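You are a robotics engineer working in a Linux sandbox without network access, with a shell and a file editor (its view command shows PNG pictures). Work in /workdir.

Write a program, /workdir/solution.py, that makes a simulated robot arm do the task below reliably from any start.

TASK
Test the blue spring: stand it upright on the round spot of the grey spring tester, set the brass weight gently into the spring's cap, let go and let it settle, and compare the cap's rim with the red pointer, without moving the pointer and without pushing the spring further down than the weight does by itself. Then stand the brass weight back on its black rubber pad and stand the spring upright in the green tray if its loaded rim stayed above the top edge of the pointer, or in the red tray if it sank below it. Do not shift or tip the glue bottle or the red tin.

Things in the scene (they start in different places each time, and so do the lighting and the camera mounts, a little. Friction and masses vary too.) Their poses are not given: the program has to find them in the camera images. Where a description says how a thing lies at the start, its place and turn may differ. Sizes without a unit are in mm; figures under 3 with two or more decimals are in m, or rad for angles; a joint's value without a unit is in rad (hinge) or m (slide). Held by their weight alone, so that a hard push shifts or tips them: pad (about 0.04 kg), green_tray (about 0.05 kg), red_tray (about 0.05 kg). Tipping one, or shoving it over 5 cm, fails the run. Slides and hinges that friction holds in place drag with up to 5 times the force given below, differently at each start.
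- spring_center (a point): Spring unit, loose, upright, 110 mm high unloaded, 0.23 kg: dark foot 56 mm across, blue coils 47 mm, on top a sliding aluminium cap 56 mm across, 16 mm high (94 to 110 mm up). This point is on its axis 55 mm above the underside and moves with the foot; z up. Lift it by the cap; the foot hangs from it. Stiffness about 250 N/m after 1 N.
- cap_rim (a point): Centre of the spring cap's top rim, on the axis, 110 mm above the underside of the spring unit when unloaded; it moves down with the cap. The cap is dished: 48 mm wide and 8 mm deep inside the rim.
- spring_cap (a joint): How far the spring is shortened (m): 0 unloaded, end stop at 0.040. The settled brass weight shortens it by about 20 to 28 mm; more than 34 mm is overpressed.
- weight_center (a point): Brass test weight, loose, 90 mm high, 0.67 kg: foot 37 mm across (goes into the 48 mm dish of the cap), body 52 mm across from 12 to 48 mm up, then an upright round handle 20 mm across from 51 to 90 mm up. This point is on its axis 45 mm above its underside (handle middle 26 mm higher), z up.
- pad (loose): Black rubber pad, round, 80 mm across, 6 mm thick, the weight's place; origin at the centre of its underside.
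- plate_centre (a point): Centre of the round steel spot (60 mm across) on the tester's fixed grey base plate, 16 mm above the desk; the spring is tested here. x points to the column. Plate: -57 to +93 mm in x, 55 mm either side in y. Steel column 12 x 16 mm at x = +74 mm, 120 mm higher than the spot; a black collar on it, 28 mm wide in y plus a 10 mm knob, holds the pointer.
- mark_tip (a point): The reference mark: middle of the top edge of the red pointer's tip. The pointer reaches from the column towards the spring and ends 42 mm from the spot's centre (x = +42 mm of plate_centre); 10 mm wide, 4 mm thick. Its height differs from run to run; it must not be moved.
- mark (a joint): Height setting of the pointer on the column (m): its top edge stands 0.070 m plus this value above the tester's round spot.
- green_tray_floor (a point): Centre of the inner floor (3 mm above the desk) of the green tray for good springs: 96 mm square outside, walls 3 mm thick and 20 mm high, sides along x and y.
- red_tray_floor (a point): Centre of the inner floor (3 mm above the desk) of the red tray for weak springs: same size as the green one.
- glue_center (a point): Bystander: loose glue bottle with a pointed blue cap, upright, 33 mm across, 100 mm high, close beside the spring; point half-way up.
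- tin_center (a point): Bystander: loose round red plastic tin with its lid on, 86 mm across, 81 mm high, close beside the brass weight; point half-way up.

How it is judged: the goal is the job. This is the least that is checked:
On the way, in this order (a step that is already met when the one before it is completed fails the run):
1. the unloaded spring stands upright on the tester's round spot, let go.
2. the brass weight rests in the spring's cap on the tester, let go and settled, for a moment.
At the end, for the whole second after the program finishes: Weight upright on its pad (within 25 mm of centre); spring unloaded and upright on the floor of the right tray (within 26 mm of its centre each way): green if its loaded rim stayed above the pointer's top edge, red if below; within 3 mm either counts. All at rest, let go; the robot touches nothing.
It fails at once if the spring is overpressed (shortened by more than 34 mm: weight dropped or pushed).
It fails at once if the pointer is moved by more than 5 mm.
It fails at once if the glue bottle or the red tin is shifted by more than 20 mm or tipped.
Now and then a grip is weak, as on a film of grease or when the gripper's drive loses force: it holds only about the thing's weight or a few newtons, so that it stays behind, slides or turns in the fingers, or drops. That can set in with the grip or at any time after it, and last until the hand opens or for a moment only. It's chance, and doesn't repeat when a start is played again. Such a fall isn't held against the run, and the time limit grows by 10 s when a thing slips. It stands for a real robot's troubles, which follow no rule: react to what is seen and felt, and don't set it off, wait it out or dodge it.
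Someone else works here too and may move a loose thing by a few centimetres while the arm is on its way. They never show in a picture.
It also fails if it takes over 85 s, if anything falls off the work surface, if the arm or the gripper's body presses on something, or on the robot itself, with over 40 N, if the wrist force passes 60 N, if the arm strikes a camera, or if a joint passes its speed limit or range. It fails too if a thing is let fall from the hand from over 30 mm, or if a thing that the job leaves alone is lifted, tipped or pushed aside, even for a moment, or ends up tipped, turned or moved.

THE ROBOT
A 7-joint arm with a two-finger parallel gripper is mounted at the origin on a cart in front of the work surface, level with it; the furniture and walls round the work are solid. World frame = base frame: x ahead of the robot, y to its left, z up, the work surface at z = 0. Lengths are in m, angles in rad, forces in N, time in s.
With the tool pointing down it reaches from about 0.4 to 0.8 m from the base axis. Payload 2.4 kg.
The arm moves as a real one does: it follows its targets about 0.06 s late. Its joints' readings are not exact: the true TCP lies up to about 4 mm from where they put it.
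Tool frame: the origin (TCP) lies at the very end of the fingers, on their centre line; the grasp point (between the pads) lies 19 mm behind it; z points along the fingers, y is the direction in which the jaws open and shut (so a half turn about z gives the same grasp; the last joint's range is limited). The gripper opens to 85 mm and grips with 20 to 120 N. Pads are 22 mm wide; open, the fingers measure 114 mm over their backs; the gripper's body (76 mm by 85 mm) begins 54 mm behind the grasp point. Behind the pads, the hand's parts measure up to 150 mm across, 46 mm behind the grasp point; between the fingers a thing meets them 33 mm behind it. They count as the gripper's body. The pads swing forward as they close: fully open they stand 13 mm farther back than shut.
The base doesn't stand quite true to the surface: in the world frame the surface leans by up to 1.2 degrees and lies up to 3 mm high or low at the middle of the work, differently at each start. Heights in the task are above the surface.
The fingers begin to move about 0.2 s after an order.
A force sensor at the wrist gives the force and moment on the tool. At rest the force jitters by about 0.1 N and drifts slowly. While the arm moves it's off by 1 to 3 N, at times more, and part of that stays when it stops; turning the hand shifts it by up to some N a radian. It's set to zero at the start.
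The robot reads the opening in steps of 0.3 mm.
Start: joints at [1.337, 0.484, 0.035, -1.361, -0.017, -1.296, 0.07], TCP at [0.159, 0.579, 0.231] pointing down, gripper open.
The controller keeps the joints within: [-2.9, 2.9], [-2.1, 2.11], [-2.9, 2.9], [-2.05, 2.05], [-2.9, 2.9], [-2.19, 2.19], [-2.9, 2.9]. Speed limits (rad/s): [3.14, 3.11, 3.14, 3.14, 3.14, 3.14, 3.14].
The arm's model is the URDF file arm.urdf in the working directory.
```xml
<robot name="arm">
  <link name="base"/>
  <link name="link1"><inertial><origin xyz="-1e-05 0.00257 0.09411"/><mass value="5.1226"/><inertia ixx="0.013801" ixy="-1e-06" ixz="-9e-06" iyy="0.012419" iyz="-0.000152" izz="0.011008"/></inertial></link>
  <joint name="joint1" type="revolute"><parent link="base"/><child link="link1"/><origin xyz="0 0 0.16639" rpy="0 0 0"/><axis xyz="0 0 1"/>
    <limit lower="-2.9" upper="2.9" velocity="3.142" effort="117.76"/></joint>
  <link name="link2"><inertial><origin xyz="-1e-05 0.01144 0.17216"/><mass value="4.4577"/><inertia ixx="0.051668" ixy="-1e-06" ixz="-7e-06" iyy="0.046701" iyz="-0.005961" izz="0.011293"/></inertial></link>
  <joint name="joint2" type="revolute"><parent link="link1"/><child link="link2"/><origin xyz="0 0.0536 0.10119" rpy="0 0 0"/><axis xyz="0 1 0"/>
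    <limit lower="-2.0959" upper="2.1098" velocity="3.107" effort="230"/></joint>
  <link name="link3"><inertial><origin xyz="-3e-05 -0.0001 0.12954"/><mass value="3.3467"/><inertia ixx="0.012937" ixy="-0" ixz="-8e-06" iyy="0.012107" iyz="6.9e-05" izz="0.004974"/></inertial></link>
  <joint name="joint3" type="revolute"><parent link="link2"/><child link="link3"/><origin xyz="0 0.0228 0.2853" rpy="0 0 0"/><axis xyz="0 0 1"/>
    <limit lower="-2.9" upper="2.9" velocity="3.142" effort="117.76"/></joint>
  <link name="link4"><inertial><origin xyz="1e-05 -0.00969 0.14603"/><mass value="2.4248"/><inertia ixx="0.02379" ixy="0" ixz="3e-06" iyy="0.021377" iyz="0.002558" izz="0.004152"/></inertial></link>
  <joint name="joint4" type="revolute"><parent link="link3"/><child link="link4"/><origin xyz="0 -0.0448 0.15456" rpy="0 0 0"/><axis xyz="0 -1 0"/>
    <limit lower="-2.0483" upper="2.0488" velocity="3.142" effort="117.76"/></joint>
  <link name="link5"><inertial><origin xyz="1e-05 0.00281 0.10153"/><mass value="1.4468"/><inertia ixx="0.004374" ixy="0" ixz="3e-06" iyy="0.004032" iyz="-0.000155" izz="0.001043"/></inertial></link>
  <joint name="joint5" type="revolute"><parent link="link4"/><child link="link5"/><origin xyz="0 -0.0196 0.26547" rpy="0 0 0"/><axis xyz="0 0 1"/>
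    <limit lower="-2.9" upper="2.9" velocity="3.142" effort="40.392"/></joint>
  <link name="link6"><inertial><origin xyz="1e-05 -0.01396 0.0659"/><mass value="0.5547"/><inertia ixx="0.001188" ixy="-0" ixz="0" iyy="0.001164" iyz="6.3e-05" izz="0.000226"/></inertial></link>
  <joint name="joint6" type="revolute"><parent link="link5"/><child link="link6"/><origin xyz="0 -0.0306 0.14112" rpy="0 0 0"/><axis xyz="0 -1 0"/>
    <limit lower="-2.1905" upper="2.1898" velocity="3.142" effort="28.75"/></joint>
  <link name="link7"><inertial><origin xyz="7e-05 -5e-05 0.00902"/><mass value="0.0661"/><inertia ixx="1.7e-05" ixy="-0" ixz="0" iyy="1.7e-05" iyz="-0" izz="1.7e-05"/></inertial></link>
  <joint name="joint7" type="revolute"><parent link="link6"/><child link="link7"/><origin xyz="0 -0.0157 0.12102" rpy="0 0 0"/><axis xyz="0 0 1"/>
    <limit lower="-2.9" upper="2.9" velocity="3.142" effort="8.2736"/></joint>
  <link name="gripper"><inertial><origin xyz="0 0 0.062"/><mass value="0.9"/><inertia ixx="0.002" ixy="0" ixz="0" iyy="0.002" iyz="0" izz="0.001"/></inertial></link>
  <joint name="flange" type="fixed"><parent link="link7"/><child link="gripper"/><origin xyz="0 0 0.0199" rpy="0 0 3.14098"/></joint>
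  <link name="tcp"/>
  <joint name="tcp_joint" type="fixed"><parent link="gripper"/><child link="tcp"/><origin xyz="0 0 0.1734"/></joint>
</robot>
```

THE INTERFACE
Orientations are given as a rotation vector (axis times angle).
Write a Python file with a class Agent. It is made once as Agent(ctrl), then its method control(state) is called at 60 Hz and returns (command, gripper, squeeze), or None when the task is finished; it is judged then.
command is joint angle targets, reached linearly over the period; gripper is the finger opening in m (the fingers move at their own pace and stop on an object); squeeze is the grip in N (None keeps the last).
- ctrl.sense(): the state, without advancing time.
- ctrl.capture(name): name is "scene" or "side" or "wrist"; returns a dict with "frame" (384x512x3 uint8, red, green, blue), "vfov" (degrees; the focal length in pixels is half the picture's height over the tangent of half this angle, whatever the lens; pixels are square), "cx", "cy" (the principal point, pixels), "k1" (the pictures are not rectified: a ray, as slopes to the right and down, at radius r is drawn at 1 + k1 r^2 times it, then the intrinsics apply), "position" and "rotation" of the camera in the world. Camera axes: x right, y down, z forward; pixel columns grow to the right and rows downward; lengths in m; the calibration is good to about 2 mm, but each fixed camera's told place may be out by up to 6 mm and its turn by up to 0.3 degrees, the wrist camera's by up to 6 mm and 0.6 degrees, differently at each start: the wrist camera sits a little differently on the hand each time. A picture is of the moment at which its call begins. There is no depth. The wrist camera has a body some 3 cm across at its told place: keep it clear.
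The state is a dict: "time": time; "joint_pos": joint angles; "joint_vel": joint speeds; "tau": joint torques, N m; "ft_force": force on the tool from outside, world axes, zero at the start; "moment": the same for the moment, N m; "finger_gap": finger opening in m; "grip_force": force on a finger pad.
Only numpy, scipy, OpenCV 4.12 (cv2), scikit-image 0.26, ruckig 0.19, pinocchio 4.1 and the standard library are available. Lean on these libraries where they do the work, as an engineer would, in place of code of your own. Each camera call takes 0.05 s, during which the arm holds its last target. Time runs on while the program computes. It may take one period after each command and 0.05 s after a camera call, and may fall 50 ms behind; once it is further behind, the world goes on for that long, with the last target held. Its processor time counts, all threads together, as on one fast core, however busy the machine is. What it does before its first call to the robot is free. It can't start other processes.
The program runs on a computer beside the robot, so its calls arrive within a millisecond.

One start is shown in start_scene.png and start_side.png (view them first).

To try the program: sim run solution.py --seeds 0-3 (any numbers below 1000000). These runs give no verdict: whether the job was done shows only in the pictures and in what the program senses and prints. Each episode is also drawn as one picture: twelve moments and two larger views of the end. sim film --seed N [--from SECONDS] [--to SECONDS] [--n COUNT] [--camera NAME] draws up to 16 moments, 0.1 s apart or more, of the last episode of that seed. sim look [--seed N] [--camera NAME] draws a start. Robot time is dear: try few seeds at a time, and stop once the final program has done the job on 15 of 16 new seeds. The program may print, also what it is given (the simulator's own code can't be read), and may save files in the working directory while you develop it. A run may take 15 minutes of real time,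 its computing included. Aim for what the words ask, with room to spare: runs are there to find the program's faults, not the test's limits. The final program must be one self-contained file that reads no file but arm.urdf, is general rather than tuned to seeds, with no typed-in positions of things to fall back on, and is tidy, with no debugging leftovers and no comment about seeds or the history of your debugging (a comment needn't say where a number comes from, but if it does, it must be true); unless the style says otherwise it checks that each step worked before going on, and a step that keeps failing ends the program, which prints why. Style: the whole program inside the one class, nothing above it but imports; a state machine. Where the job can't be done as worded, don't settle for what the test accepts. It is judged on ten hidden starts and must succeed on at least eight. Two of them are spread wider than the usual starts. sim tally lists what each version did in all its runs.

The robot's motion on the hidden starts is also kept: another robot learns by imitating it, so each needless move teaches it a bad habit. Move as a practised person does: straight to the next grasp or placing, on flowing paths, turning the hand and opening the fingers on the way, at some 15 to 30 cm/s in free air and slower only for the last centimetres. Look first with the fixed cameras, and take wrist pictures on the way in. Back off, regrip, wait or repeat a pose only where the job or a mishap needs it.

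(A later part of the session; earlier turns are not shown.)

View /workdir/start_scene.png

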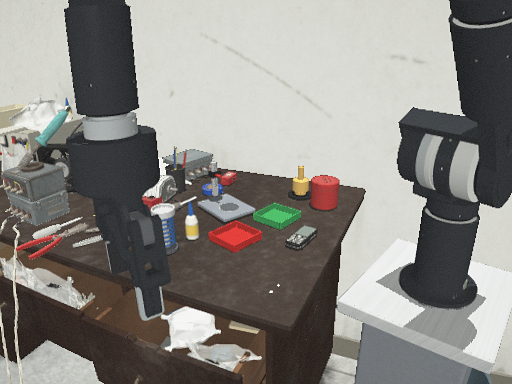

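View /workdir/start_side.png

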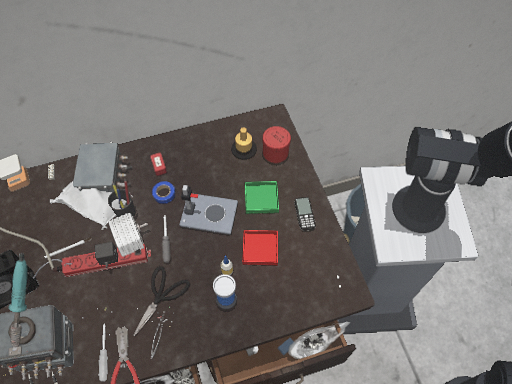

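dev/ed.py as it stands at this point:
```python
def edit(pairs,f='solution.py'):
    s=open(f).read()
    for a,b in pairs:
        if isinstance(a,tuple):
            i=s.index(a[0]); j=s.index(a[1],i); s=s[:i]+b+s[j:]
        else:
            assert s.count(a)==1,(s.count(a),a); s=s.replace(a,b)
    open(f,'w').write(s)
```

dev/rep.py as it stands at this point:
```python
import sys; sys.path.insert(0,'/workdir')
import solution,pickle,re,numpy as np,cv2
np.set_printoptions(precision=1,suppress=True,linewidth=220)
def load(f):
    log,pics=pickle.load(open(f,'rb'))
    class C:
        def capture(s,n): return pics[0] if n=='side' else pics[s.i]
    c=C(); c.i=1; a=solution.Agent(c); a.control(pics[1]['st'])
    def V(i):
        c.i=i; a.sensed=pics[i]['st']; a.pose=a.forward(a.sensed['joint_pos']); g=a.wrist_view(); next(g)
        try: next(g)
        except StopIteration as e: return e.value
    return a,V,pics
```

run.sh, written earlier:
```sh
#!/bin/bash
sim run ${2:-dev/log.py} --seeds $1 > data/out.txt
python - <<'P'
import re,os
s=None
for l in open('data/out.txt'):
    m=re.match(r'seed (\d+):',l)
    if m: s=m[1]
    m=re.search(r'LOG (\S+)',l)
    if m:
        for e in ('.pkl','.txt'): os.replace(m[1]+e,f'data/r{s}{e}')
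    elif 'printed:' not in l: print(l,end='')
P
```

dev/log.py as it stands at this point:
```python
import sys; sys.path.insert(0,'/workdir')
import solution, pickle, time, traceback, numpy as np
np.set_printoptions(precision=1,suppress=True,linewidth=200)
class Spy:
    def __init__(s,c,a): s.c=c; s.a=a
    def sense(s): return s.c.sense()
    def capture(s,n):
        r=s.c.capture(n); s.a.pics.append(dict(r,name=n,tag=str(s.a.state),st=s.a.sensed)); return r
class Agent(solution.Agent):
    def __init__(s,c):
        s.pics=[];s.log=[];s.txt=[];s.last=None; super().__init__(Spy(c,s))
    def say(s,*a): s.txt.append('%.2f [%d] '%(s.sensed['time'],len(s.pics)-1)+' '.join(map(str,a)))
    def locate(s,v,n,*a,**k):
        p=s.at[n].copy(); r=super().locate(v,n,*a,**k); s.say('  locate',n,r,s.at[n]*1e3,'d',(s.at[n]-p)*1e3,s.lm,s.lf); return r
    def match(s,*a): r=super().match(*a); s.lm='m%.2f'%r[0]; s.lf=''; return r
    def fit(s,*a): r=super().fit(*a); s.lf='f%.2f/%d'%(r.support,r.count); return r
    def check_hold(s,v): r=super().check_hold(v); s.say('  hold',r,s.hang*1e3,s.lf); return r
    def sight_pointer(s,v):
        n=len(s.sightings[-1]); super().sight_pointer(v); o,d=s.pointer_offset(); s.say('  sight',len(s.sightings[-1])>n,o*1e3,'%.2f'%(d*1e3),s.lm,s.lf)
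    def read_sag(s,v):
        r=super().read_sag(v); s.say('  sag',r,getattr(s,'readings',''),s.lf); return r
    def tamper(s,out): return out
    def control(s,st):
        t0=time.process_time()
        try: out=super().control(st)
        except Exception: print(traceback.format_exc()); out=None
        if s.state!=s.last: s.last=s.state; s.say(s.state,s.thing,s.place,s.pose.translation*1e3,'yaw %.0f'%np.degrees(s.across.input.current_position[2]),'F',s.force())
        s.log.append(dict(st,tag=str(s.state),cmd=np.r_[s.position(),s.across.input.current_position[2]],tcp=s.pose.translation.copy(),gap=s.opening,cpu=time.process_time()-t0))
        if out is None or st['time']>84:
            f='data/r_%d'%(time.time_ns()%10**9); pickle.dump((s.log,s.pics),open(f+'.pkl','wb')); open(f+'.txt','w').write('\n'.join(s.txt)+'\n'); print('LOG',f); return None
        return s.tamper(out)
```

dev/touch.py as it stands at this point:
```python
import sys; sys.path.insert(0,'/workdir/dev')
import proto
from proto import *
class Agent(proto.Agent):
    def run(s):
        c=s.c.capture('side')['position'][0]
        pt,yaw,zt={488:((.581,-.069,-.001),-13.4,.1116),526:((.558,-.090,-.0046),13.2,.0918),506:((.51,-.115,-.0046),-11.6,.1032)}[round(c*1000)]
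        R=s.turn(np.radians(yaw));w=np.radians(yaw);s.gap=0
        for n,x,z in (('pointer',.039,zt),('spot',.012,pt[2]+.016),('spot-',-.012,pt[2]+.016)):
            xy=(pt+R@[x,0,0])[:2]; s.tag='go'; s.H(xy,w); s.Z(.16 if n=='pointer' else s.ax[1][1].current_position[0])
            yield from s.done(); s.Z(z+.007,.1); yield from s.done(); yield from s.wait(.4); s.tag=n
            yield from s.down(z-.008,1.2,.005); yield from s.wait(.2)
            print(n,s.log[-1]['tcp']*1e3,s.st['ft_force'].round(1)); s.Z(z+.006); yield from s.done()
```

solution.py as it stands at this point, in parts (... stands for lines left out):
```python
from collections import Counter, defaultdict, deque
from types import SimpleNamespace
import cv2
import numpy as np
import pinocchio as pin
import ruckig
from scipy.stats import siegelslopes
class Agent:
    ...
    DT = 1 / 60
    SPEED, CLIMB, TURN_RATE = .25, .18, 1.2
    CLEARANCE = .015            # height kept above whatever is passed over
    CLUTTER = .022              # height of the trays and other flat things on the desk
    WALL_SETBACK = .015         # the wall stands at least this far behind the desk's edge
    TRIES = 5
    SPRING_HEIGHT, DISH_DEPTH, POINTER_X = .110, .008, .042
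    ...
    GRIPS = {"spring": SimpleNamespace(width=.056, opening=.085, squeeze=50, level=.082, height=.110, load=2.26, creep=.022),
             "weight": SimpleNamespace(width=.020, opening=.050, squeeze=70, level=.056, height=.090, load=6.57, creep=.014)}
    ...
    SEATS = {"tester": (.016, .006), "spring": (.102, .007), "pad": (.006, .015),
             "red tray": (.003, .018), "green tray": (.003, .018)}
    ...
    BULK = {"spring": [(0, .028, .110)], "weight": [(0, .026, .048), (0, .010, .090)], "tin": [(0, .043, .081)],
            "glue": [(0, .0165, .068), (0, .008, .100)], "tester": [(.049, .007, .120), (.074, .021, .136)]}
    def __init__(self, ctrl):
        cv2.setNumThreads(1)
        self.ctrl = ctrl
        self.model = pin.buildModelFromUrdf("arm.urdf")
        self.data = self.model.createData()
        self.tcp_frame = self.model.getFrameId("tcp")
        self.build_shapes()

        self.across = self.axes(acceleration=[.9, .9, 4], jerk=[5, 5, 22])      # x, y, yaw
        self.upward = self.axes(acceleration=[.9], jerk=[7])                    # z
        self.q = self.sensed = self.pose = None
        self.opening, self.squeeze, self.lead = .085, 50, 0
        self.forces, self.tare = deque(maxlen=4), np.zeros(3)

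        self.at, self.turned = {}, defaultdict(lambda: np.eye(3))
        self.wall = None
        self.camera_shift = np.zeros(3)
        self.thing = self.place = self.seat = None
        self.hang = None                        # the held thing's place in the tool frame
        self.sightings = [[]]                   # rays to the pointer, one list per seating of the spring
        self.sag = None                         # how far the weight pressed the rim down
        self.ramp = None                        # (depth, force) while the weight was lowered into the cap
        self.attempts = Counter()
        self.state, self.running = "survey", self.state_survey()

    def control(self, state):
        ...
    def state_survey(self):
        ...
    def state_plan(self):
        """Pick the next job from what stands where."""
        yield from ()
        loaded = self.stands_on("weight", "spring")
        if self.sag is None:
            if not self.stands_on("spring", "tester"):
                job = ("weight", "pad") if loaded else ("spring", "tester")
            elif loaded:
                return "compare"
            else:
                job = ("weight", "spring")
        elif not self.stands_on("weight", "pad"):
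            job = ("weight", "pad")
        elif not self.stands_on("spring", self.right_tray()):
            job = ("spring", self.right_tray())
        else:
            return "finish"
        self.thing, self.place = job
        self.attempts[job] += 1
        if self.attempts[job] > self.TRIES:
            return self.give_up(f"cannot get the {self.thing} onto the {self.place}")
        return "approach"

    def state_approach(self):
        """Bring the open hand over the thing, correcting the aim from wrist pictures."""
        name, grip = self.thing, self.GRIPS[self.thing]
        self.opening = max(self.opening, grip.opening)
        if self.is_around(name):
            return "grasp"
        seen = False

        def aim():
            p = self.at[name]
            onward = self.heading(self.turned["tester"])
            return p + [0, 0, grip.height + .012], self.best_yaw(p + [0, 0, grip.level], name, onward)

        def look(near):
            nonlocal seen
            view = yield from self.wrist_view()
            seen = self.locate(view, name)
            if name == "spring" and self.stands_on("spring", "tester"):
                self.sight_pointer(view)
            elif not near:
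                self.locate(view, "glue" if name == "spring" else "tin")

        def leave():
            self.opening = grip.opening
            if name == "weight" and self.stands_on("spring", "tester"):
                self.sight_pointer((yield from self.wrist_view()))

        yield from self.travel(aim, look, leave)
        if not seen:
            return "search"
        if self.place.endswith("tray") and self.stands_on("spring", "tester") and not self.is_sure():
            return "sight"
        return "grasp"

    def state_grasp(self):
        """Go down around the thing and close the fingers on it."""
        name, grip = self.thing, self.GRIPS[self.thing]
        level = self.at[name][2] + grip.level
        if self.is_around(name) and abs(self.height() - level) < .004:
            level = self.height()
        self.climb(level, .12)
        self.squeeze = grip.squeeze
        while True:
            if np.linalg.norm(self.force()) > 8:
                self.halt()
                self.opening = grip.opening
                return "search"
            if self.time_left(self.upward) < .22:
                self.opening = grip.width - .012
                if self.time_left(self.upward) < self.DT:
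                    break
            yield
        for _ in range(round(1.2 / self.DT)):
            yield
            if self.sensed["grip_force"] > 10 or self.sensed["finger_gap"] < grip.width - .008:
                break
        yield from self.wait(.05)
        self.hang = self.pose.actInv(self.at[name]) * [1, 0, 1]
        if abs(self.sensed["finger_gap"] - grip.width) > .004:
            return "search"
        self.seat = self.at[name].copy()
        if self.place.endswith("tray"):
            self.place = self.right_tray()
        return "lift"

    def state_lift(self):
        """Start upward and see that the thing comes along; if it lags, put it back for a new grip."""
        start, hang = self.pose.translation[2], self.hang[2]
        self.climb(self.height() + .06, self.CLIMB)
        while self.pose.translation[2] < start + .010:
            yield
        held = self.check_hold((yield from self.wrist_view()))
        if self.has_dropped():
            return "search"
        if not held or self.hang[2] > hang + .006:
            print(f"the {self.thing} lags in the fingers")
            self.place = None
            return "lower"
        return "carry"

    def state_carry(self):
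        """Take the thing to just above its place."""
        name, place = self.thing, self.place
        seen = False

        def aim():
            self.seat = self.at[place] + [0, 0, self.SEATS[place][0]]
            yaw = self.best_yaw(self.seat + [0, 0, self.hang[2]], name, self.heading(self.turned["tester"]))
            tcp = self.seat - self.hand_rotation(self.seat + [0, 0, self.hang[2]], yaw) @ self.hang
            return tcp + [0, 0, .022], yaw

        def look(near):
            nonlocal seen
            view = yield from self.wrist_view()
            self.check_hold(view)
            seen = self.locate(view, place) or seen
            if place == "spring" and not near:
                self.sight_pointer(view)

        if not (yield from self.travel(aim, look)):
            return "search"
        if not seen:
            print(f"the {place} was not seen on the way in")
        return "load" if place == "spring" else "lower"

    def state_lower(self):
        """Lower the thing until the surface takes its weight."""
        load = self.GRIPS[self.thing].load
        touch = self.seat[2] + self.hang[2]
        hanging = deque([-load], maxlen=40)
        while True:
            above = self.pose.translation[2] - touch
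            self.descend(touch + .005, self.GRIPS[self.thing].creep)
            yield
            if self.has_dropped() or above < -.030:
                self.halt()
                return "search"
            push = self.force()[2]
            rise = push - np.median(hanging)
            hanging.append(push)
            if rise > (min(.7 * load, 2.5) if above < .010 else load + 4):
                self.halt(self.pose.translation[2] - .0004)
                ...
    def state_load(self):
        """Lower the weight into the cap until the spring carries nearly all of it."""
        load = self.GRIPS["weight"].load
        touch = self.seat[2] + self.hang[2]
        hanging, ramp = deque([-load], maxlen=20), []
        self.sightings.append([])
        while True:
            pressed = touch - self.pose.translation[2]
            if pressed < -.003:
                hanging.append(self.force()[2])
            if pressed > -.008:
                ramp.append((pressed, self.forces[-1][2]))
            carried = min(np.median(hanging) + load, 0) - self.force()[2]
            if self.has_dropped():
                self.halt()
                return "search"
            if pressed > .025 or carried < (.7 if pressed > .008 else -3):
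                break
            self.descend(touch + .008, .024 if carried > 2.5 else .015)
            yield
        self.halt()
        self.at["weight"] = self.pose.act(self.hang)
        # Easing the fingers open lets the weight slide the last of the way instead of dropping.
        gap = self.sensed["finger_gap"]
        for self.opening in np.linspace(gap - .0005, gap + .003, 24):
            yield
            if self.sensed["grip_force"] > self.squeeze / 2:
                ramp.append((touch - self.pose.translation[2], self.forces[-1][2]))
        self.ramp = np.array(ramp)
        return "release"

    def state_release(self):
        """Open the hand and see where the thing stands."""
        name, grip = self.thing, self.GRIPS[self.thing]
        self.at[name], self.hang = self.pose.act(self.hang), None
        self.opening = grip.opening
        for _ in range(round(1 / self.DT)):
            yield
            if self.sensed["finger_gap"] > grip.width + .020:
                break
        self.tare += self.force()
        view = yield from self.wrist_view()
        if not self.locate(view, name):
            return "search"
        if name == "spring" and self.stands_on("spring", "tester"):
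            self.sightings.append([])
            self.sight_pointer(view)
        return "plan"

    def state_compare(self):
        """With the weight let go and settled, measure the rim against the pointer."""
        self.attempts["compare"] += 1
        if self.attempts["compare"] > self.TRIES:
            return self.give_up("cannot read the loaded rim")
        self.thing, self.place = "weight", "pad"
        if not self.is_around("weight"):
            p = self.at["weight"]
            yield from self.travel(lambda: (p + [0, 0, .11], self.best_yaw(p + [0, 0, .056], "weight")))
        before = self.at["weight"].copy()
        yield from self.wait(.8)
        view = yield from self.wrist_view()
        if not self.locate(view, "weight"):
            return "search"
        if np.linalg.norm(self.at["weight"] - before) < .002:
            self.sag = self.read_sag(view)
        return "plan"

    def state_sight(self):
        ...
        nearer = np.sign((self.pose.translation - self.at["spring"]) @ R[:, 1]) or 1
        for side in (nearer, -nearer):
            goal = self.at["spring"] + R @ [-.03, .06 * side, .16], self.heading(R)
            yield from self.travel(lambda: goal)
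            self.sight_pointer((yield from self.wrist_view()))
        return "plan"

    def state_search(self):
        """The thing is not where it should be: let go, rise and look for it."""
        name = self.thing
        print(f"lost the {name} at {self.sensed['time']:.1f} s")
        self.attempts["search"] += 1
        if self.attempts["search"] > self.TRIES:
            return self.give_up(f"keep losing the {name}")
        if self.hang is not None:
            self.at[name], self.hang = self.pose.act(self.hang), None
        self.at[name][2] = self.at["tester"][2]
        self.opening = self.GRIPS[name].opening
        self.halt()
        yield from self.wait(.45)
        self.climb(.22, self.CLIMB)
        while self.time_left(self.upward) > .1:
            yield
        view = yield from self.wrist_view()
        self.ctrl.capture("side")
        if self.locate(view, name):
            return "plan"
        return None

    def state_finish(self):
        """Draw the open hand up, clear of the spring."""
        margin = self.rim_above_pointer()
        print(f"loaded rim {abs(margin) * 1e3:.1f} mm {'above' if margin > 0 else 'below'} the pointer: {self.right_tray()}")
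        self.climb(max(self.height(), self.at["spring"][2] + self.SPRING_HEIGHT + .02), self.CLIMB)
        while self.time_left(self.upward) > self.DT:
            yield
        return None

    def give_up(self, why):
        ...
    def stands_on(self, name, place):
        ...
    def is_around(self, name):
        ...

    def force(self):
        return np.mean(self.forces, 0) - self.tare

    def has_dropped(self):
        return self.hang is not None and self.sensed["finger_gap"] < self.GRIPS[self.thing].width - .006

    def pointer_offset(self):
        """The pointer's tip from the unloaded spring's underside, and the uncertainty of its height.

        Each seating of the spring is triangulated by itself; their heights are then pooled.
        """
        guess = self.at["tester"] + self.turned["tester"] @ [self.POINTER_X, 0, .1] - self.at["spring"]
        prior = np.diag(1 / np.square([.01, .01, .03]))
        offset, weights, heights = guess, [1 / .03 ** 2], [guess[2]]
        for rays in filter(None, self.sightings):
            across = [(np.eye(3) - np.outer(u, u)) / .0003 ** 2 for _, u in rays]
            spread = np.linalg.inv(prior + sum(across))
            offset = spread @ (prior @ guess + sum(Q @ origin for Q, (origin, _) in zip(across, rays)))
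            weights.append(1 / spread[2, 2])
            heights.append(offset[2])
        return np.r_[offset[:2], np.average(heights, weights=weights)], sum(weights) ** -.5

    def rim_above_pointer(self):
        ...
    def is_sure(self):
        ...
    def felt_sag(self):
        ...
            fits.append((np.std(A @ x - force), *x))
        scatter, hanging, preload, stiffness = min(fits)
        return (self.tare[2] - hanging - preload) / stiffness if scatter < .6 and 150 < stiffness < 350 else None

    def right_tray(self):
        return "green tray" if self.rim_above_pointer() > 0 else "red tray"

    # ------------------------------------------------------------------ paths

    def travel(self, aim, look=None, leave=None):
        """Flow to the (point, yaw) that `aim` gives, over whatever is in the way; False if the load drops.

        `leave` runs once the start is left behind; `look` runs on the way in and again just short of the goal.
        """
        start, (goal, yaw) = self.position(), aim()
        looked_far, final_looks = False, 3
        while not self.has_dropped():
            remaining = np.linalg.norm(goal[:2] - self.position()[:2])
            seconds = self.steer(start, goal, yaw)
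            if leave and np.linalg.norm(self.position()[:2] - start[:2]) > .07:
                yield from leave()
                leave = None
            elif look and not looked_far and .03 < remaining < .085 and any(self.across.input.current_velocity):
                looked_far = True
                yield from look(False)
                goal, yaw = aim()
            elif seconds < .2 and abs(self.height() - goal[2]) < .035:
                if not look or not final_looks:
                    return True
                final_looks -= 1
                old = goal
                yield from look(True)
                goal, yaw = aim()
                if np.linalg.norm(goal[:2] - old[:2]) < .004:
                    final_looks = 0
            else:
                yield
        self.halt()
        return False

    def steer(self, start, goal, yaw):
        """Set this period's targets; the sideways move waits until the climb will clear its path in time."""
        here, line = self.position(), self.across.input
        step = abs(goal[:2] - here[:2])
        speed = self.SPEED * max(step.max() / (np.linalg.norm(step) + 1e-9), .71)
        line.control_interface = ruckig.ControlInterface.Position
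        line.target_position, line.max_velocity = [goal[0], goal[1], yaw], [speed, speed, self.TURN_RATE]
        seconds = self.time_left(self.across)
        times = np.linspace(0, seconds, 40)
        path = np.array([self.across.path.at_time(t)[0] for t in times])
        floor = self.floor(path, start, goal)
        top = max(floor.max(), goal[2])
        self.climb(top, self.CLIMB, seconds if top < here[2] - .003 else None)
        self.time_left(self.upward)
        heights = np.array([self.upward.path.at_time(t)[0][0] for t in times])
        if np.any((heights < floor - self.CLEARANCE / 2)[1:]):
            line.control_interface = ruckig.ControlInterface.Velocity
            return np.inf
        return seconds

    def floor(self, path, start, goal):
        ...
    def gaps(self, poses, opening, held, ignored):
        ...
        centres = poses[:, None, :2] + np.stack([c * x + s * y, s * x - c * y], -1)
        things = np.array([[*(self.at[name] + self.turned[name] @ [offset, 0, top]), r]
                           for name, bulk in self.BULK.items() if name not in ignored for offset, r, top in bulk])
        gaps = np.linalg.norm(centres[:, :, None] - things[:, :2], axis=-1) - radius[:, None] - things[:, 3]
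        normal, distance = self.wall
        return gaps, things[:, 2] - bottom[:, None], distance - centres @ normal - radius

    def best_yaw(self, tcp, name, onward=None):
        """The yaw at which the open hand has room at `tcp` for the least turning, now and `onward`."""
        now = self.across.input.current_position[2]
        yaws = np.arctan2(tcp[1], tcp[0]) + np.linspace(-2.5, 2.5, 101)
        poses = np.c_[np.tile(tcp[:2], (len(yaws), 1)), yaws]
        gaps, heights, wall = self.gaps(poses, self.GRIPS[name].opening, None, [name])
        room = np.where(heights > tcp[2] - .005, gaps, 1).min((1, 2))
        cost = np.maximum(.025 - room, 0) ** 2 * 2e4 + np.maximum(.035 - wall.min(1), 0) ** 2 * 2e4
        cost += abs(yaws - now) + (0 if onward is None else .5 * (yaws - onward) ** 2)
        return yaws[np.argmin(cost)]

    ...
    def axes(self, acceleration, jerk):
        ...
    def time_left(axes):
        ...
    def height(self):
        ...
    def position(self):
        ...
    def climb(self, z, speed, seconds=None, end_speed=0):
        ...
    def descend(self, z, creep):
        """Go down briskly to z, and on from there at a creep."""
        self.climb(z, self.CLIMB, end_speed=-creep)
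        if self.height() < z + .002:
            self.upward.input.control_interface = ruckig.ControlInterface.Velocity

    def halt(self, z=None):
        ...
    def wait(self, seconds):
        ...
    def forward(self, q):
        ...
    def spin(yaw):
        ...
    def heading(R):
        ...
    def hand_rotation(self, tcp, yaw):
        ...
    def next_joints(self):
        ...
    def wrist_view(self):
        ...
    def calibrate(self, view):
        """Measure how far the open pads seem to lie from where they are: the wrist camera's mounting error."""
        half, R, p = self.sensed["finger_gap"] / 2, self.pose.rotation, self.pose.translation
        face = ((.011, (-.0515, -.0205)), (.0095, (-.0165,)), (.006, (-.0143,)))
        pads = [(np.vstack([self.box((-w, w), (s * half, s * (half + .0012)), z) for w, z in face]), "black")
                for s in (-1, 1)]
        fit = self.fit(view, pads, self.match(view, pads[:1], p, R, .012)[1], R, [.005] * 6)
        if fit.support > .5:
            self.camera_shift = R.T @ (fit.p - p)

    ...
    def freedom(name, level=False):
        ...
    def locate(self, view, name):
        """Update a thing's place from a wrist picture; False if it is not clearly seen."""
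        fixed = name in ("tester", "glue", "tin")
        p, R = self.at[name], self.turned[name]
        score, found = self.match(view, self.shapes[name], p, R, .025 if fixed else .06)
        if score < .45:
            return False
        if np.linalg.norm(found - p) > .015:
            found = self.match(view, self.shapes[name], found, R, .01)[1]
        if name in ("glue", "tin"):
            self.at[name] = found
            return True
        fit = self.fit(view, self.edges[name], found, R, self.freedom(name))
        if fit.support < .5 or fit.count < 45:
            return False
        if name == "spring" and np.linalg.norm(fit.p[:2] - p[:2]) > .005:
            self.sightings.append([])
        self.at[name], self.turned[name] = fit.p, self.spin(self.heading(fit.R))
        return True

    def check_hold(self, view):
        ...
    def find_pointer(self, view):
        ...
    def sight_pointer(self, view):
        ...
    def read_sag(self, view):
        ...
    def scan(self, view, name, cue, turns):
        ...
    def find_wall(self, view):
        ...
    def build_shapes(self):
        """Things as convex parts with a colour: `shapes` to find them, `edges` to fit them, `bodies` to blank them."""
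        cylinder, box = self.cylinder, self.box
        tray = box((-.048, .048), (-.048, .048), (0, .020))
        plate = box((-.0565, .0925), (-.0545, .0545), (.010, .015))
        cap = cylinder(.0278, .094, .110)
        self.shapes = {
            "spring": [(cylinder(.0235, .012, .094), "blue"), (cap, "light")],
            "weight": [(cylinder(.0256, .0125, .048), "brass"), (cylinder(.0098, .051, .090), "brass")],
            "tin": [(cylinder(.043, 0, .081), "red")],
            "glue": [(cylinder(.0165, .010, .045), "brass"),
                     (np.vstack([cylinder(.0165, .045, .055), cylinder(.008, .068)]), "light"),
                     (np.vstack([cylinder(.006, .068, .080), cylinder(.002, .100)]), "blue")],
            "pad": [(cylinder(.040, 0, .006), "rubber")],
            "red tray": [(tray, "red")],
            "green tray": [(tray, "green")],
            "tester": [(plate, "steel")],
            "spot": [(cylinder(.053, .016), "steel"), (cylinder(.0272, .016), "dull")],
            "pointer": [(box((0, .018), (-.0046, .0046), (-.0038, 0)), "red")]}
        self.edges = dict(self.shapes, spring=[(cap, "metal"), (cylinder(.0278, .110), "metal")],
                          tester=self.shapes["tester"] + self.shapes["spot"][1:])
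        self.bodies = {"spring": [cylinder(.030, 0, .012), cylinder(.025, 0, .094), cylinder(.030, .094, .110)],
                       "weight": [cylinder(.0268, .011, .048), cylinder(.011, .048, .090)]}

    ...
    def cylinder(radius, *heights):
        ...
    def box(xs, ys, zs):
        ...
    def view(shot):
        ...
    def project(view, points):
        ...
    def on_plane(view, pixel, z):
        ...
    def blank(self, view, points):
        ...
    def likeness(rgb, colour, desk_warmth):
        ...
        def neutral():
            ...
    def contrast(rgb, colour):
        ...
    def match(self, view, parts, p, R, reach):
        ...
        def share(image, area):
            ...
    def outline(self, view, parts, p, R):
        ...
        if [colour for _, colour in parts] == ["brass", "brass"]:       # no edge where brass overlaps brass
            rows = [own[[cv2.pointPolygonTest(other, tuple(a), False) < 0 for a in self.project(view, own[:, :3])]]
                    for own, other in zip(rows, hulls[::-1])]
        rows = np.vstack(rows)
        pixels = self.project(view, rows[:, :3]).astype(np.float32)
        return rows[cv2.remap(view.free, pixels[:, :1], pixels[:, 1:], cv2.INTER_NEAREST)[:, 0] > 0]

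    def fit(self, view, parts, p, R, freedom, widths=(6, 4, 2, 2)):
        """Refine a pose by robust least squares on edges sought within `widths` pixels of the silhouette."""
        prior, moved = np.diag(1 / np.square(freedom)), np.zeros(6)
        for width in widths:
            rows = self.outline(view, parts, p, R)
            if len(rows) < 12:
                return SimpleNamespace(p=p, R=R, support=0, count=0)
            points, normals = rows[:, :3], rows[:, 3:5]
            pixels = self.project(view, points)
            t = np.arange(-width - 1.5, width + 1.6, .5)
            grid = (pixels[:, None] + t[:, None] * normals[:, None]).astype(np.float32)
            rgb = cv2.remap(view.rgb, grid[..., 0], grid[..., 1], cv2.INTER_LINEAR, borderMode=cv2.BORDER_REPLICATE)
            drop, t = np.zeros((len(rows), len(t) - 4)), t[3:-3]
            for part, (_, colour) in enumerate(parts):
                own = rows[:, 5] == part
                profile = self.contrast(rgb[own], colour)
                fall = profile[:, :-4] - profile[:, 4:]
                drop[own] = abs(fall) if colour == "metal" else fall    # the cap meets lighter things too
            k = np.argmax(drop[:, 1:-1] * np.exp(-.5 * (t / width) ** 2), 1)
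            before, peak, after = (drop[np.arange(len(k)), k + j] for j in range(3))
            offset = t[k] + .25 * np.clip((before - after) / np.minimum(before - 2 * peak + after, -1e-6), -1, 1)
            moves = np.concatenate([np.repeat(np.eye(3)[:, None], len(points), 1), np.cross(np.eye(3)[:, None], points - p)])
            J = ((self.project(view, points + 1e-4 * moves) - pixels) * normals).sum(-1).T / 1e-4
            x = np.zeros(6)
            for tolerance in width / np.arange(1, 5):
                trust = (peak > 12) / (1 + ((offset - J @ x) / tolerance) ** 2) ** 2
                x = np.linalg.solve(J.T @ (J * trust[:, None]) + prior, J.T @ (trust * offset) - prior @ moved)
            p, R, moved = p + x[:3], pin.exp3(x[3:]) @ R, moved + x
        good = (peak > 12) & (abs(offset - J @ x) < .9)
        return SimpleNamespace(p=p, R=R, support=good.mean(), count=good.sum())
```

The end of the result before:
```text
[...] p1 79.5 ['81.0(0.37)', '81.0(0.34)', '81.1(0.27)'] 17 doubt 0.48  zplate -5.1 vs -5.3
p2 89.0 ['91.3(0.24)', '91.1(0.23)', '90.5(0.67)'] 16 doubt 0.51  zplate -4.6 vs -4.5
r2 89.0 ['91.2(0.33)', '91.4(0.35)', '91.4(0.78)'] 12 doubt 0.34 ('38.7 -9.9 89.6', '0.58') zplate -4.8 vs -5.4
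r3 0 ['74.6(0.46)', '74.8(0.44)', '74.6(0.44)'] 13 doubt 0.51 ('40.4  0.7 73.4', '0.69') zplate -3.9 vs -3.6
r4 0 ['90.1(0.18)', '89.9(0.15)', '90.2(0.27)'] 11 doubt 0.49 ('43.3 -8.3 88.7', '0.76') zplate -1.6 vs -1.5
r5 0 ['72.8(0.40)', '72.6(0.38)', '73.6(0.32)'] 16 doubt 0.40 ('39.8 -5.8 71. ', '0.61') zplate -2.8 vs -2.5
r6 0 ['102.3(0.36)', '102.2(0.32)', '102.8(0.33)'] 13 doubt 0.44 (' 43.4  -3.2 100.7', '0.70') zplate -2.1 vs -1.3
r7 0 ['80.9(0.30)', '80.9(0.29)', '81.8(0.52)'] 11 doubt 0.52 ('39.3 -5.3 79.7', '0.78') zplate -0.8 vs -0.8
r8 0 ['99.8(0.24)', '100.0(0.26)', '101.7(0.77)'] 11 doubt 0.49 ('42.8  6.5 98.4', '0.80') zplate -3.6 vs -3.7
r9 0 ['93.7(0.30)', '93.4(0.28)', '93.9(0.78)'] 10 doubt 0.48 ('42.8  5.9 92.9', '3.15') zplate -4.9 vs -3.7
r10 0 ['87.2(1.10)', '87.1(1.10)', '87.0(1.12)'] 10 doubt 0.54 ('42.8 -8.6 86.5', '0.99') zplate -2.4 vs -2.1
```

```bash
cd /workdir; python - <<'E'
import sys; sys.path.insert(0,'dev')
from ed import edit
edit([
('''        self.sightings = [[]]                   # rays to the pointer, one list per seating of the spring
        self.sag = None                         # how far the weight pressed the rim down
        self.ramp = None                        # (depth, force) while the weight was lowered into the cap
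''','''        self.grip = None                        # finger gap and pad force when the hold was last seen
        self.sightings = []                     # rays to the pointer, from the tester's place
        self.tray = None                        # the test's verdict
'''),
("        if self.sag is None:","        if self.tray is None:"),
('''self.right_tray()):
            job = ("spring", self.right_tray())''','''self.tray):
            job = ("spring", self.tray)'''),
(('''        self.opening = max(self.opening, grip.opening)''','    def state_grasp'),'''        self.opening = max(self.opening, grip.opening)
        if self.is_around(name):
            return "grasp"
        seen = False

        def aim():
            p = self.at[name]
            return p + [0, 0, grip.height + .012], self.best_yaw(p + [0, 0, grip.level], name)

        def look(near):
            nonlocal seen
            view = yield from self.wrist_view()
            seen = self.locate(view, name)
            if not near:
                self.locate(view, "glue" if name == "spring" else "tin")

        yield from self.travel(aim, look, grip.opening)
        return "grasp" if seen else "search"

'''),
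('''        self.seat = self.at[name].copy()
        if self.place.endswith("tray"):
            self.place = self.right_tray()
''','''        self.seat = self.at[name].copy()
        self.grip = self.sensed["finger_gap"], self.sensed["grip_force"]
'''),
(('        start, hang = self.pose.translation[2]','    def state_carry'),'''        start, hang = self.pose.translation[2], self.hang[2]
        self.climb(self.height() + .06, self.CLIMB)
        while self.pose.translation[2] < start + .010 and not self.is_slipping():
            yield
        if not self.is_slipping() and self.check_hold((yield from self.wrist_view())):
            if self.hang[2] < hang + .006 and not self.is_slipping():
                return "carry"
        print(f"the {self.thing} lags in the fingers at {self.sensed['time']:.1f} s")
        self.halt()
        yield from self.wait(.4)
        if self.has_dropped() or not self.check_hold((yield from self.wrist_view())):
            return "search"
        if self.thing == "weight" and self.stands_on("weight", "spring"):
            self.seat = self.at["spring"] + [0, 0, self.SEATS["spring"][0]]
            return "load"
        return "lower"

'''),
('''yaw = self.best_yaw(self.seat + [0, 0, self.hang[2]], name, self.heading(self.turned["tester"]))''','''yaw = self.best_yaw(self.seat + [0, 0, self.hang[2]], name)'''),
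('''            if place == "spring" and not near:
                self.sight_pointer(view)
''','''            if place == "tester" or place == "spring" and not near:
                self.sight_pointer(view)
'''),
('''        hanging, ramp = deque([-load], maxlen=20), []
        self.sightings.append([])
''','''        hanging = deque([-load], maxlen=20)
'''),
('''            if pressed > -.008:
                ramp.append((pressed, self.forces[-1][2]))
''',''),
('''            if self.sensed["grip_force"] > self.squeeze / 2:
                ramp.append((touch - self.pose.translation[2], self.forces[-1][2]))
        self.ramp = np.array(ramp)
''',''),
('''        self.at["weight"] = self.pose.act(self.hang)
''',''),
('''        if name == "spring" and self.stands_on("spring", "tester"):
            self.sightings.append([])
            self.sight_pointer(view)
''','''        if self.tray is None and self.stands_on(name, "tester"):
            self.sight_pointer(view)
'''),
(('''        if np.linalg.norm(self.at["weight"] - before) < .002:''','    def state_search'),'''        self.sight_pointer(view)
        tip, doubt = self.pointer_tip()
        rim = self.at["weight"][2] + self.DISH_DEPTH - self.at["tester"][2]     # the weight stands on the dish's floor
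        sag = self.SEATS["tester"][0] + self.SPRING_HEIGHT - rim
        if np.linalg.norm(self.at["weight"] - before) > .002:
            return "compare"
        if not .016 < sag < .033:
            print("the weight is not seated in the cap")
            self.place = "spring"
            return "approach"
        if doubt > max(.001, abs(rim - tip[2]) / 4):
            return "sight"
        self.tray = "green tray" if rim > tip[2] else "red tray"
        print(f"spring shortened by {sag * 1e3:.1f} mm, rim {(rim - tip[2]) * 1e3:+.1f} mm from the pointer: {self.tray}")
        return "plan"

    def state_sight(self):
        """Look at the pointer from two sides, when the pictures taken in passing were not enough."""
        R = self.turned["tester"]
        for side in (1, -1):
            goal = self.at["tester"] + R @ [-.03, .07 * side, .21], self.heading(R)
            yield from self.travel(lambda: goal)
            self.sight_pointer((yield from self.wrist_view()))
        return "compare"

'''),
(('        margin = self.rim_above_pointer()','        self.climb(max(self.height(), self.at'),''),
(('    def pointer_offset','    # ------------------------------------------------------------------ paths'),'''    def is_slipping(self):
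        """The pads tilt in as a thing slides towards their tips, and a failing drive shows in their force."""
        gap, force = self.grip
        return abs(self.sensed["finger_gap"] - gap) > .0007 or self.sensed["grip_force"] < .75 * force

    def pointer_tip(self):
        """The pointer's tip from the tester's place, triangulated, and the uncertainty of its height."""
        tip = guess = self.turned["tester"] @ [self.POINTER_X, 0, .1]
        prior, trust = np.diag(1 / np.square([.005, .005, .03])), np.ones(len(self.sightings))
        origins, rays = np.reshape(self.sightings, (-1, 2, 3)).transpose(1, 0, 2)
        across = (np.eye(3) - rays[:, :, None] * rays[:, None]) / .0004
        for _ in range(4):
            spread = np.linalg.inv(prior + np.einsum("n,nij,njk->ik", trust, across, across))
            tip = spread @ (prior @ guess + np.einsum("n,nij,njk,nk->i", trust, across, across, origins))
            trust = 1 / (1 + np.sum(np.einsum("nij,nj->ni", across, origins - tip) ** 2, 1) / 4)
        return tip, np.sqrt(spread[2, 2])

'''),
(('    def travel(self','            elif look and not looked_far'),'''    def travel(self, aim, look=None, opening=None):
        """Flow to the (point, yaw) that `aim` gives, over whatever is in the way; False if the load drops.

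        `look` runs on the way in and again just short of the goal. The fingers go to `opening` on the way.
        """
        start, (goal, yaw) = self.position(), aim()
        looked_far, final_looks = False, 3
        while not self.has_dropped():
            remaining = np.linalg.norm(goal[:2] - self.position()[:2])
            seconds, level = self.steer(start, goal, yaw)
            if opening and (remaining < .02 or np.linalg.norm(self.position()[:2] - start[:2]) > .02):
                self.opening = opening
            if self.hang is not None and self.is_slipping():
                self.squeeze = 120
                self.check_hold((yield from self.wrist_view()))
                self.grip = self.sensed["finger_gap"], self.sensed["grip_force"]
                goal, yaw = aim()
'''),
("elif seconds < .2 and abs(self.height() - goal[2]) < .035:","elif seconds < .2 and abs(self.height() - level) < .015:"),
("            return np.inf\n        return seconds\n","            return np.inf, top\n        return seconds, top\n"),
("""will clear its path in time.\"\"\"""","""will clear its path in time.

        Returns the time that the sideways move still takes, and the height aimed at.
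        \"\"\""""),
("name, onward=None):","name):"),
("for the least turning, now and `onward`.","for little turning, now and later at the tester."),
("(0 if onward is None else .5 * (yaws - onward) ** 2)",'.5 * (yaws - self.heading(self.turned["tester"])) ** 2'),
("self.climb(z, self.CLIMB, end_speed=-creep)","self.climb(z, max(.07, abs(self.upward.input.current_velocity[0])), end_speed=-creep)"),
(("        fit = self.fit(view, self.edges[name], found, R, self.freedom(name))",'    def scan('),'''        ray = (view.p - found) / (view.p - found)[2]
        starts = [p] * (np.linalg.norm(found - p) < .004) + [found + ray * rise for rise in (0, .007, -.007)]
        fit = self.best_fit(view, name, starts, R)
        if fit.support < (.7 if name in self.GRIPS else .55) or fit.count < 40:
            return False
        self.at[name], self.turned[name] = fit.p, self.spin(self.heading(fit.R))
        return True

    def best_fit(self, view, name, starts, R):
        """Fit from each starting place in turn, until nearly the whole outline finds its edge."""
        fits = []
        for p in starts:
            fits.append(self.fit(view, self.edges[name], p, R, self.freedom(name)))
            if fits[-1].support > .82:
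                break
        return max(fits, key=lambda fit: fit.support)

    def check_hold(self, view):
        """Measure where the held thing hangs and blank it out; False if it is not seen in the hand."""
        name, R = self.thing, self.pose.rotation @ np.diag([1., -1, -1])
        starts = [self.pose.act(self.hang + [0, 0, slid]) for slid in (0, -.004, .005, .010, .016, .022, .028)]
        fit = self.best_fit(view, name, starts, R)
        held = fit.support > .7
        if held:
            self.hang = self.pose.actInv(fit.p)
        for points in self.bodies[name]:
            self.blank(view, points @ R.T + self.pose.act(self.hang))
        return held

    def sight_pointer(self, view):
        """Note the ray to the pointer relative to the plate in the same picture, so that camera errors cancel."""
        place, R, parts = self.at["tester"], self.turned["tester"], self.shapes["pointer"]
        tip, doubt = self.pointer_tip()
        score, p = self.match(view, parts, place + tip, R, .010 if doubt < .003 else .025)
        self.blank(view, self.box((.015, .040), (-.012, .012), (-.006, .002)) @ R.T + p)
        pointer = self.fit(view, parts, p, R, [.005, .005, .02, 1e-4, 1e-4, 1e-4], (3, 2, 2))
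        self.blank(view, self.box((.060, .090), (-.024, .016), (.016, .136)) @ R.T + place)
        if self.stands_on("spring", "tester"):
            self.blank(view, self.cylinder(.031, 0, .115) + self.at["spring"])
        plate = self.fit(view, self.edges["tester"], place, R, self.freedom("tester"), (4, 2, 2))
        if score > .45 and pointer.support > .75 and pointer.count >= 18 and plate.support > .6 and plate.count >= 50:
            self.sightings.append((view.p - plate.p, (pointer.p - view.p) / np.linalg.norm(pointer.p - view.p)))

'''),
("(-.0545, .0545), (.010, .015))","(-.0545, .0545), (.009, .014))"),
("cylinder(.0256, .0125","cylinder(.0255, .0125"),
("widths=(6, 4, 2, 2)","widths=(5, 3, 2, 2)"),
("self.match(view, pads[:1], p, R, .012)[1], R, [.005] * 6)","self.match(view, pads[:1], p, R, .012)[1], R, [.005] * 6, (6, 4, 2, 2))"),
])
edit([(('    def sight_pointer','    def tamper'),'''    def sight_pointer(s,v):
        n=len(s.sightings); super().sight_pointer(v); o,d=s.pointer_tip(); s.say('  sight',len(s.sightings)>n,o*1e3,'%.2f'%(d*1e3),s.lm,s.lf)
''')],'dev/log.py')
E
cat > dev/drop.py <<'E'
import sys; sys.path.insert(0,'/workdir/dev')
import log, numpy as np
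class Agent(log.Agent):
    t0=None; done=False
    def tamper(s,out):
        h=int(s.pics[0]['position'][0]*1e6); job=[('spring','tester'),('weight','spring'),('weight','spring'),('weight','pad')][h%4]; delay=.15+(h//4%10)*.08
        if s.t0 is None and s.state=='carry' and (s.thing,s.place)==job: s.t0=s.sensed['time']+delay; print('drop',job,'%.2f'%s.t0)
        if s.t0 and 0<s.sensed['time']-s.t0<.25: return out[0],s.GRIPS[s.thing].width+.001,out[2]
        return out
E
dev/run.sh 11-16 dev/drop.py
```

```text
seed 11: ran (3.22 s, 0.12 s of it while the program computed)
  peaks (forces smoothed over 0.04 s; joint_speed as a share of its limit): {'wrist_N': 2.7, 'joint_speed': 0.16}
    Traceback (most recent call last):
      File "/workdir/dev/log.py", line 23, in control
        try: out=super().control(st)
                 ~~~~~~~~~~~~~~~^^^^
      File "/workdir/solution.py", line 73, in control
        next(self.running)
        ~~~~^^^^^^^^^^^^^^
      File "/workdir/solution.py", line 146, in state_approach
        yield from self.travel(aim, look, grip.opening)
      File "/workdir/solution.py", line 412, in travel
        yield from look(False)
      File "/workdir/solution.py", line 142, in look
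        seen = self.locate(view, name)
      File "/workdir/dev/log.py", line 14, in locate
        p=s.at[n].copy(); r=super().locate(v,n,*a,**k); s.say('  locate',n,r,s.at[n]*1e3,'d',(s.at[n]-p)*1e3,s.lm,s.lf); return r
                            ~~~~~~~~~~~~~~^^^^^^^^^^^^
      File "/workdir/solution.py", line 622, in locate
        starts = [p] * (np.linalg.norm(found - p) < .004) + [found + ray * rise for rise in (0, .007, -.007)]
                 ~~~~^~~~~~~~~~~~~~~~~~~~~~~~~~~~~~~~~~~~
    TypeError: can't multiply sequence by non-int of type 'numpy.bool'
    
seed 12: ran (3.63 s)
  peaks (forces smoothed over 0.04 s; joint_speed as a share of its limit): {'wrist_N': 2.85, 'joint_speed': 0.14}
    Traceback (most recent call last):
      File "/workdir/dev/log.py", line 23, in control
        try: out=super().control(st)
                 ~~~~~~~~~~~~~~~^^^^
      File "/workdir/solution.py", line 73, in control
        next(self.running)
        ~~~~^^^^^^^^^^^^^^
      File "/workdir/solution.py", line 146, in state_approach
        yield from self.travel(aim, look, grip.opening)
      File "/workdir/solution.py", line 412, in travel
        yield from look(False)
      File "/workdir/solution.py", line 142, in look
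        seen = self.locate(view, name)
      File "/workdir/dev/log.py", line 14, in locate
        p=s.at[n].copy(); r=super().locate(v,n,*a,**k); s.say('  locate',n,r,s.at[n]*1e3,'d',(s.at[n]-p)*1e3,s.lm,s.lf); return r
                            ~~~~~~~~~~~~~~^^^^^^^^^^^^
      File "/workdir/solution.py", line 622, in locate
        starts = [p] * (np.linalg.norm(found - p) < .004) + [found + ray * rise for rise in (0, .007, -.007)]
                 ~~~~^~~~~~~~~~~~~~~~~~~~~~~~~~~~~~~~~~~~
    TypeError: can't multiply sequence by non-int of type 'numpy.bool'
    
seed 13: ran (3.94 s, 0.14 s of it while the program computed)
  peaks (forces smoothed over 0.04 s; joint_speed as a share of its limit): {'wrist_N': 2.91, 'joint_speed': 0.16}; upsets: ['green_tray was moved 32 mm at 2.2 s']
    Traceback (most recent call last):
      File "/workdir/dev/log.py", line 23, in control
        try: out=super().control(st)
                 ~~~~~~~~~~~~~~~^^^^
      File "/workdir/solution.py", line 73, in control
        next(self.running)
        ~~~~^^^^^^^^^^^^^^
      File "/workdir/solution.py", line 146, in state_approach
        yield from self.travel(aim, look, grip.opening)
      File "/workdir/solution.py", line 412, in travel
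        yield from look(False)
      File "/workdir/solution.py", line 142, in look
        seen = self.locate(view, name)
      File "/workdir/dev/log.py", line 14, in locate
        p=s.at[n].copy(); r=super().locate(v,n,*a,**k); s.say('  locate',n,r,s.at[n]*1e3,'d',(s.at[n]-p)*1e3,s.lm,s.lf); return r
                            ~~~~~~~~~~~~~~^^^^^^^^^^^^
      File "/workdir/solution.py", line 622, in locate
        starts = [p] * (np.linalg.norm(found - p) < .004) + [found + ray * rise for rise in (0, .007, -.007)]
                 ~~~~^~~~~~~~~~~~~~~~~~~~~~~~~~~~~~~~~~~~
    TypeError: can't multiply sequence by non-int of type 'numpy.bool'
    
seed 14: ran (5.1 s, 0.05 s of it while the program computed)
  peaks (forces smoothed over 0.04 s; joint_speed as a share of its limit): {'wrist_N': 2.78, 'joint_speed': 0.22}
    Traceback (most recent call last):
      File "/workdir/dev/log.py", line 23, in control
        try: out=super().control(st)
                 ~~~~~~~~~~~~~~~^^^^
      File "/workdir/solution.py", line 73, in control
        next(self.running)
        ~~~~^^^^^^^^^^^^^^
      File "/workdir/solution.py", line 146, in state_approach
        yield from self.travel(aim, look, grip.opening)
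      File "/workdir/solution.py", line 412, in travel
        yield from look(False)
      File "/workdir/solution.py", line 142, in look
        seen = self.locate(view, name)
      File "/workdir/dev/log.py", line 14, in locate
        p=s.at[n].copy(); r=super().locate(v,n,*a,**k); s.say('  locate',n,r,s.at[n]*1e3,'d',(s.at[n]-p)*1e3,s.lm,s.lf); return r
                            ~~~~~~~~~~~~~~^^^^^^^^^^^^
      File "/workdir/solution.py", line 622, in locate
        starts = [p] * (np.linalg.norm(found - p) < .004) + [found + ray * rise for rise in (0, .007, -.007)]
                 ~~~~^~~~~~~~~~~~~~~~~~~~~~~~~~~~~~~~~~~~
    TypeError: can't multiply sequence by non-int of type 'numpy.bool'
    
seed 15: ran (3.53 s, 0.16 s of it while the program computed)
  peaks (forces smoothed over 0.04 s; joint_speed as a share of its limit): {'wrist_N': 2.81, 'joint_speed': 0.17}
    Traceback (most recent call last):
      File "/workdir/dev/log.py", line 23, in control
        try: out=super().control(st)
                 ~~~~~~~~~~~~~~~^^^^
      File "/workdir/solution.py", line 73, in control
        next(self.running)
        ~~~~^^^^^^^^^^^^^^
      File "/workdir/solution.py", line 146, in state_approach
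        yield from self.travel(aim, look, grip.opening)
      File "/workdir/solution.py", line 412, in travel
        yield from look(False)
      File "/workdir/solution.py", line 142, in look
        seen = self.locate(view, name)
      File "/workdir/dev/log.py", line 14, in locate
        p=s.at[n].copy(); r=super().locate(v,n,*a,**k); s.say('  locate',n,r,s.at[n]*1e3,'d',(s.at[n]-p)*1e3,s.lm,s.lf); return r
                            ~~~~~~~~~~~~~~^^^^^^^^^^^^
      File "/workdir/solution.py", line 622, in locate
        starts = [p] * (np.linalg.norm(found - p) < .004) + [found + ray * rise for rise in (0, .007, -.007)]
                 ~~~~^~~~~~~~~~~~~~~~~~~~~~~~~~~~~~~~~~~~
    TypeError: can't multiply sequence by non-int of type 'numpy.bool'
    
seed 16: ran (3.63 s, 0.12 s of it while the program computed)
  peaks (forces smoothed over 0.04 s; joint_speed as a share of its limit): {'wrist_N': 2.79, 'joint_speed': 0.15}
    Traceback (most recent call last):
      File "/workdir/dev/log.py", line 23, in control
        try: out=super().control(st)
                 ~~~~~~~~~~~~~~~^^^^
      File "/workdir/solution.py", line 73, in control
        next(self.running)
        ~~~~^^^^^^^^^^^^^^
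      File "/workdir/solution.py", line 146, in state_approach
        yield from self.travel(aim, look, grip.opening)
      File "/workdir/solution.py", line 412, in travel
        yield from look(False)
      File "/workdir/solution.py", line 142, in look
        seen = self.locate(view, name)
      File "/workdir/dev/log.py", line 14, in locate
        p=s.at[n].copy(); r=super().locate(v,n,*a,**k); s.say('  locate',n,r,s.at[n]*1e3,'d',(s.at[n]-p)*1e3,s.lm,s.lf); return r
                            ~~~~~~~~~~~~~~^^^^^^^^^^^^
      File "/workdir/solution.py", line 622, in locate
        starts = [p] * (np.linalg.norm(found - p) < .004) + [found + ray * rise for rise in (0, .007, -.007)]
                 ~~~~^~~~~~~~~~~~~~~~~~~~~~~~~~~~~~~~~~~~
    TypeError: can't multiply sequence by non-int of type 'numpy.bool'
    
seed 11 drawn, picture: /workdir/pics/film_34_11.png
seed 12 drawn, picture: /workdir/pics/film_34_12.png
seed 13 drawn, picture: /workdir/pics/film_34_13.png
seed 14 drawn, picture: /workdir/pics/film_34_14.png
seed 15 drawn, picture: /workdir/pics/film_34_15.png
seed 16 drawn, picture: /workdir/pics/film_34_16.png
6 run
```

```bash
cd /workdir; python - <<'E'
import sys; sys.path.insert(0,'dev')
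from ed import edit
edit([("""        starts = [p] * (np.linalg.norm(found - p) < .004) + [found + ray * rise for rise in (0, .007, -.007)]
        fit = self.best_fit(view, name, starts, R)""","""        starts = [found + ray * rise for rise in (0, .007, -.007)]
        fit = self.best_fit(view, name, [p] + starts if np.linalg.norm(found - p) < .004 else starts, R)""")])
E
cat > dev/t7.py <<'E'
import sys; sys.path.insert(0,'/workdir/dev')
from rep import *
a,V,pics=load('data/r5.pkl'); print(a.locate(V(3),'spring'),a.locate(V(6),'tester'))
a.at['spring']=np.array([.5755,.089,.014]); a.thing='spring'; a.hang=np.array([0,0,.0816]); print(a.check_hold(V(26)),a.hang*1e3); a.hang=None
for i in (5,6,7,8,12,15): a.sight_pointer(V(i)); print(a.pointer_tip()[0]*1e3,a.pointer_tip()[1])
print(a.locate(V(27),'spring'),a.at['spring']*1e3)
E
python dev/t7.py && dev/run.sh 11 dev/drop.py && dev/run.sh 12-16 dev/drop.py
```

```text
True True
True [-0.   0.1 81.9]
[42.3 -5.5 87.5] 0.014841546346855925
[42.3 -5.9 89. ] 0.001671734767757449
[42.3 -5.9 89. ] 0.0012685621618653009
[42.2 -5.8 88.1] 0.0009413736580999449
[42.2 -5.8 88.4] 0.0007897999278997556
[42.1 -5.8 88.4] 0.000796332696996433
True [575.6  89.4  13.8]
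seed 11: ran (6.99 s, 0.06 s of it while the program computed)
  peaks (forces smoothed over 0.04 s; joint_speed as a share of its limit): {'wrist_N': 3.72, 'joint_speed': 0.17}
    drop ('spring', 'tester') 3.79
    lost the spring at 4.4 s
seed 11 drawn, picture: /workdir/pics/film_35_11.png
1 run
seed 12: ran (13.45 s, 0.08 s of it while the program computed)
  peaks (forces smoothed over 0.04 s; joint_speed as a share of its limit): {'wrist_N': 8.65, 'joint_speed': 0.18}
    drop ('weight', 'spring') 10.70
    lost the weight at 11.3 s
seed 13: ran (13.24 s, 0.12 s of it while the program computed)
  peaks (forces smoothed over 0.04 s; joint_speed as a share of its limit): {'wrist_N': 3.76, 'joint_speed': 0.16}; upsets: ['green_tray was moved 32 mm at 2.2 s']
    drop ('spring', 'tester') 4.88
    lost the spring at 5.4 s
    Traceback (most recent call last):
      File "/workdir/dev/log.py", line 23, in control
        try: out=super().control(st)
                 ~~~~~~~~~~~~~~~^^^^
      File "/workdir/solution.py", line 74, in control
        return self.next_joints(), self.opening, self.squeeze
               ~~~~~~~~~~~~~~~~^^
      File "/workdir/solution.py", line 555, in next_joints
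        self.time_left(axes)
        ~~~~~~~~~~~~~~^^^^^^
      File "/workdir/solution.py", line 499, in time_left
        axes.solver.calculate(axes.input, axes.path)
        ~~~~~~~~~~~~~~~~~~~~~^^^^^^^^^^^^^^^^^^^^^^^
    ruckig.RuckigError: 
    [ruckig] error in step 2 in dof: 1 for t sync: 0.018638 input: 
    inp.synchronization = Synchronization.Phase
    inp.current_position = [0.6259701832903857, -0.2240932002444688, 0.40623872971431]
    inp.current_velocity = [0.0001947107865137735, -0.0008684662269651242, -0.003443869110070505]
    inp.current_acceleration = [0, 0.09319153539700505, 0.2278076290706192]
    inp.target_position = [0.6259725973034084, -0.2240985958245442, 0.4062155101643202]
    inp.target_velocity = [0, 0, 0]
    inp.target_acceleration = [0, 0, 0]
    inp.max_velocity = [0.249332464005408, 0.249332464005408, 1.2]
    inp.max_acceleration = [0.9, 0.9, 4]
    inp.max_jerk = [5, 5, 22]
    inp.max_position = [inf, inf, inf]
    inp.min_position = [-inf, -inf, -inf]
    
    
seed 14: ran (15.22 s, 0.07 s of it while the program computed)
  peaks (forces smoothed over 0.04 s; joint_speed as a share of its limit): {'wrist_N': 8.6, 'joint_speed': 0.29}
    drop ('weight', 'spring') 12.54
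    lost the weight at 13.1 s
seed 15: ran (9.48 s, 0.12 s of it while the program computed)
  peaks (forces smoothed over 0.04 s; joint_speed as a share of its limit): {'wrist_N': 3.68, 'joint_speed': 0.17}
    lost the spring at 2.5 s
    drop ('spring', 'tester') 6.24
    lost the spring at 6.8 s
seed 16: ran (13.9 s, 0.2 s of it while the program computed)
  peaks (forces smoothed over 0.04 s; joint_speed as a share of its limit): {'wrist_N': 8.59, 'joint_speed': 0.3}; upsets: ['green_tray was moved 20 mm at 5.8 s']
    drop ('weight', 'spring') 11.07
    lost the weight at 11.7 s
seed 12 drawn, picture: /workdir/pics/film_40_12.png
seed 13 drawn, picture: /workdir/pics/film_40_13.png
seed 14 drawn, picture: /workdir/pics/film_40_14.png
seed 15 drawn, picture: /workdir/pics/film_40_15.png
seed 16 drawn, picture: /workdir/pics/film_40_16.png
5 run
```

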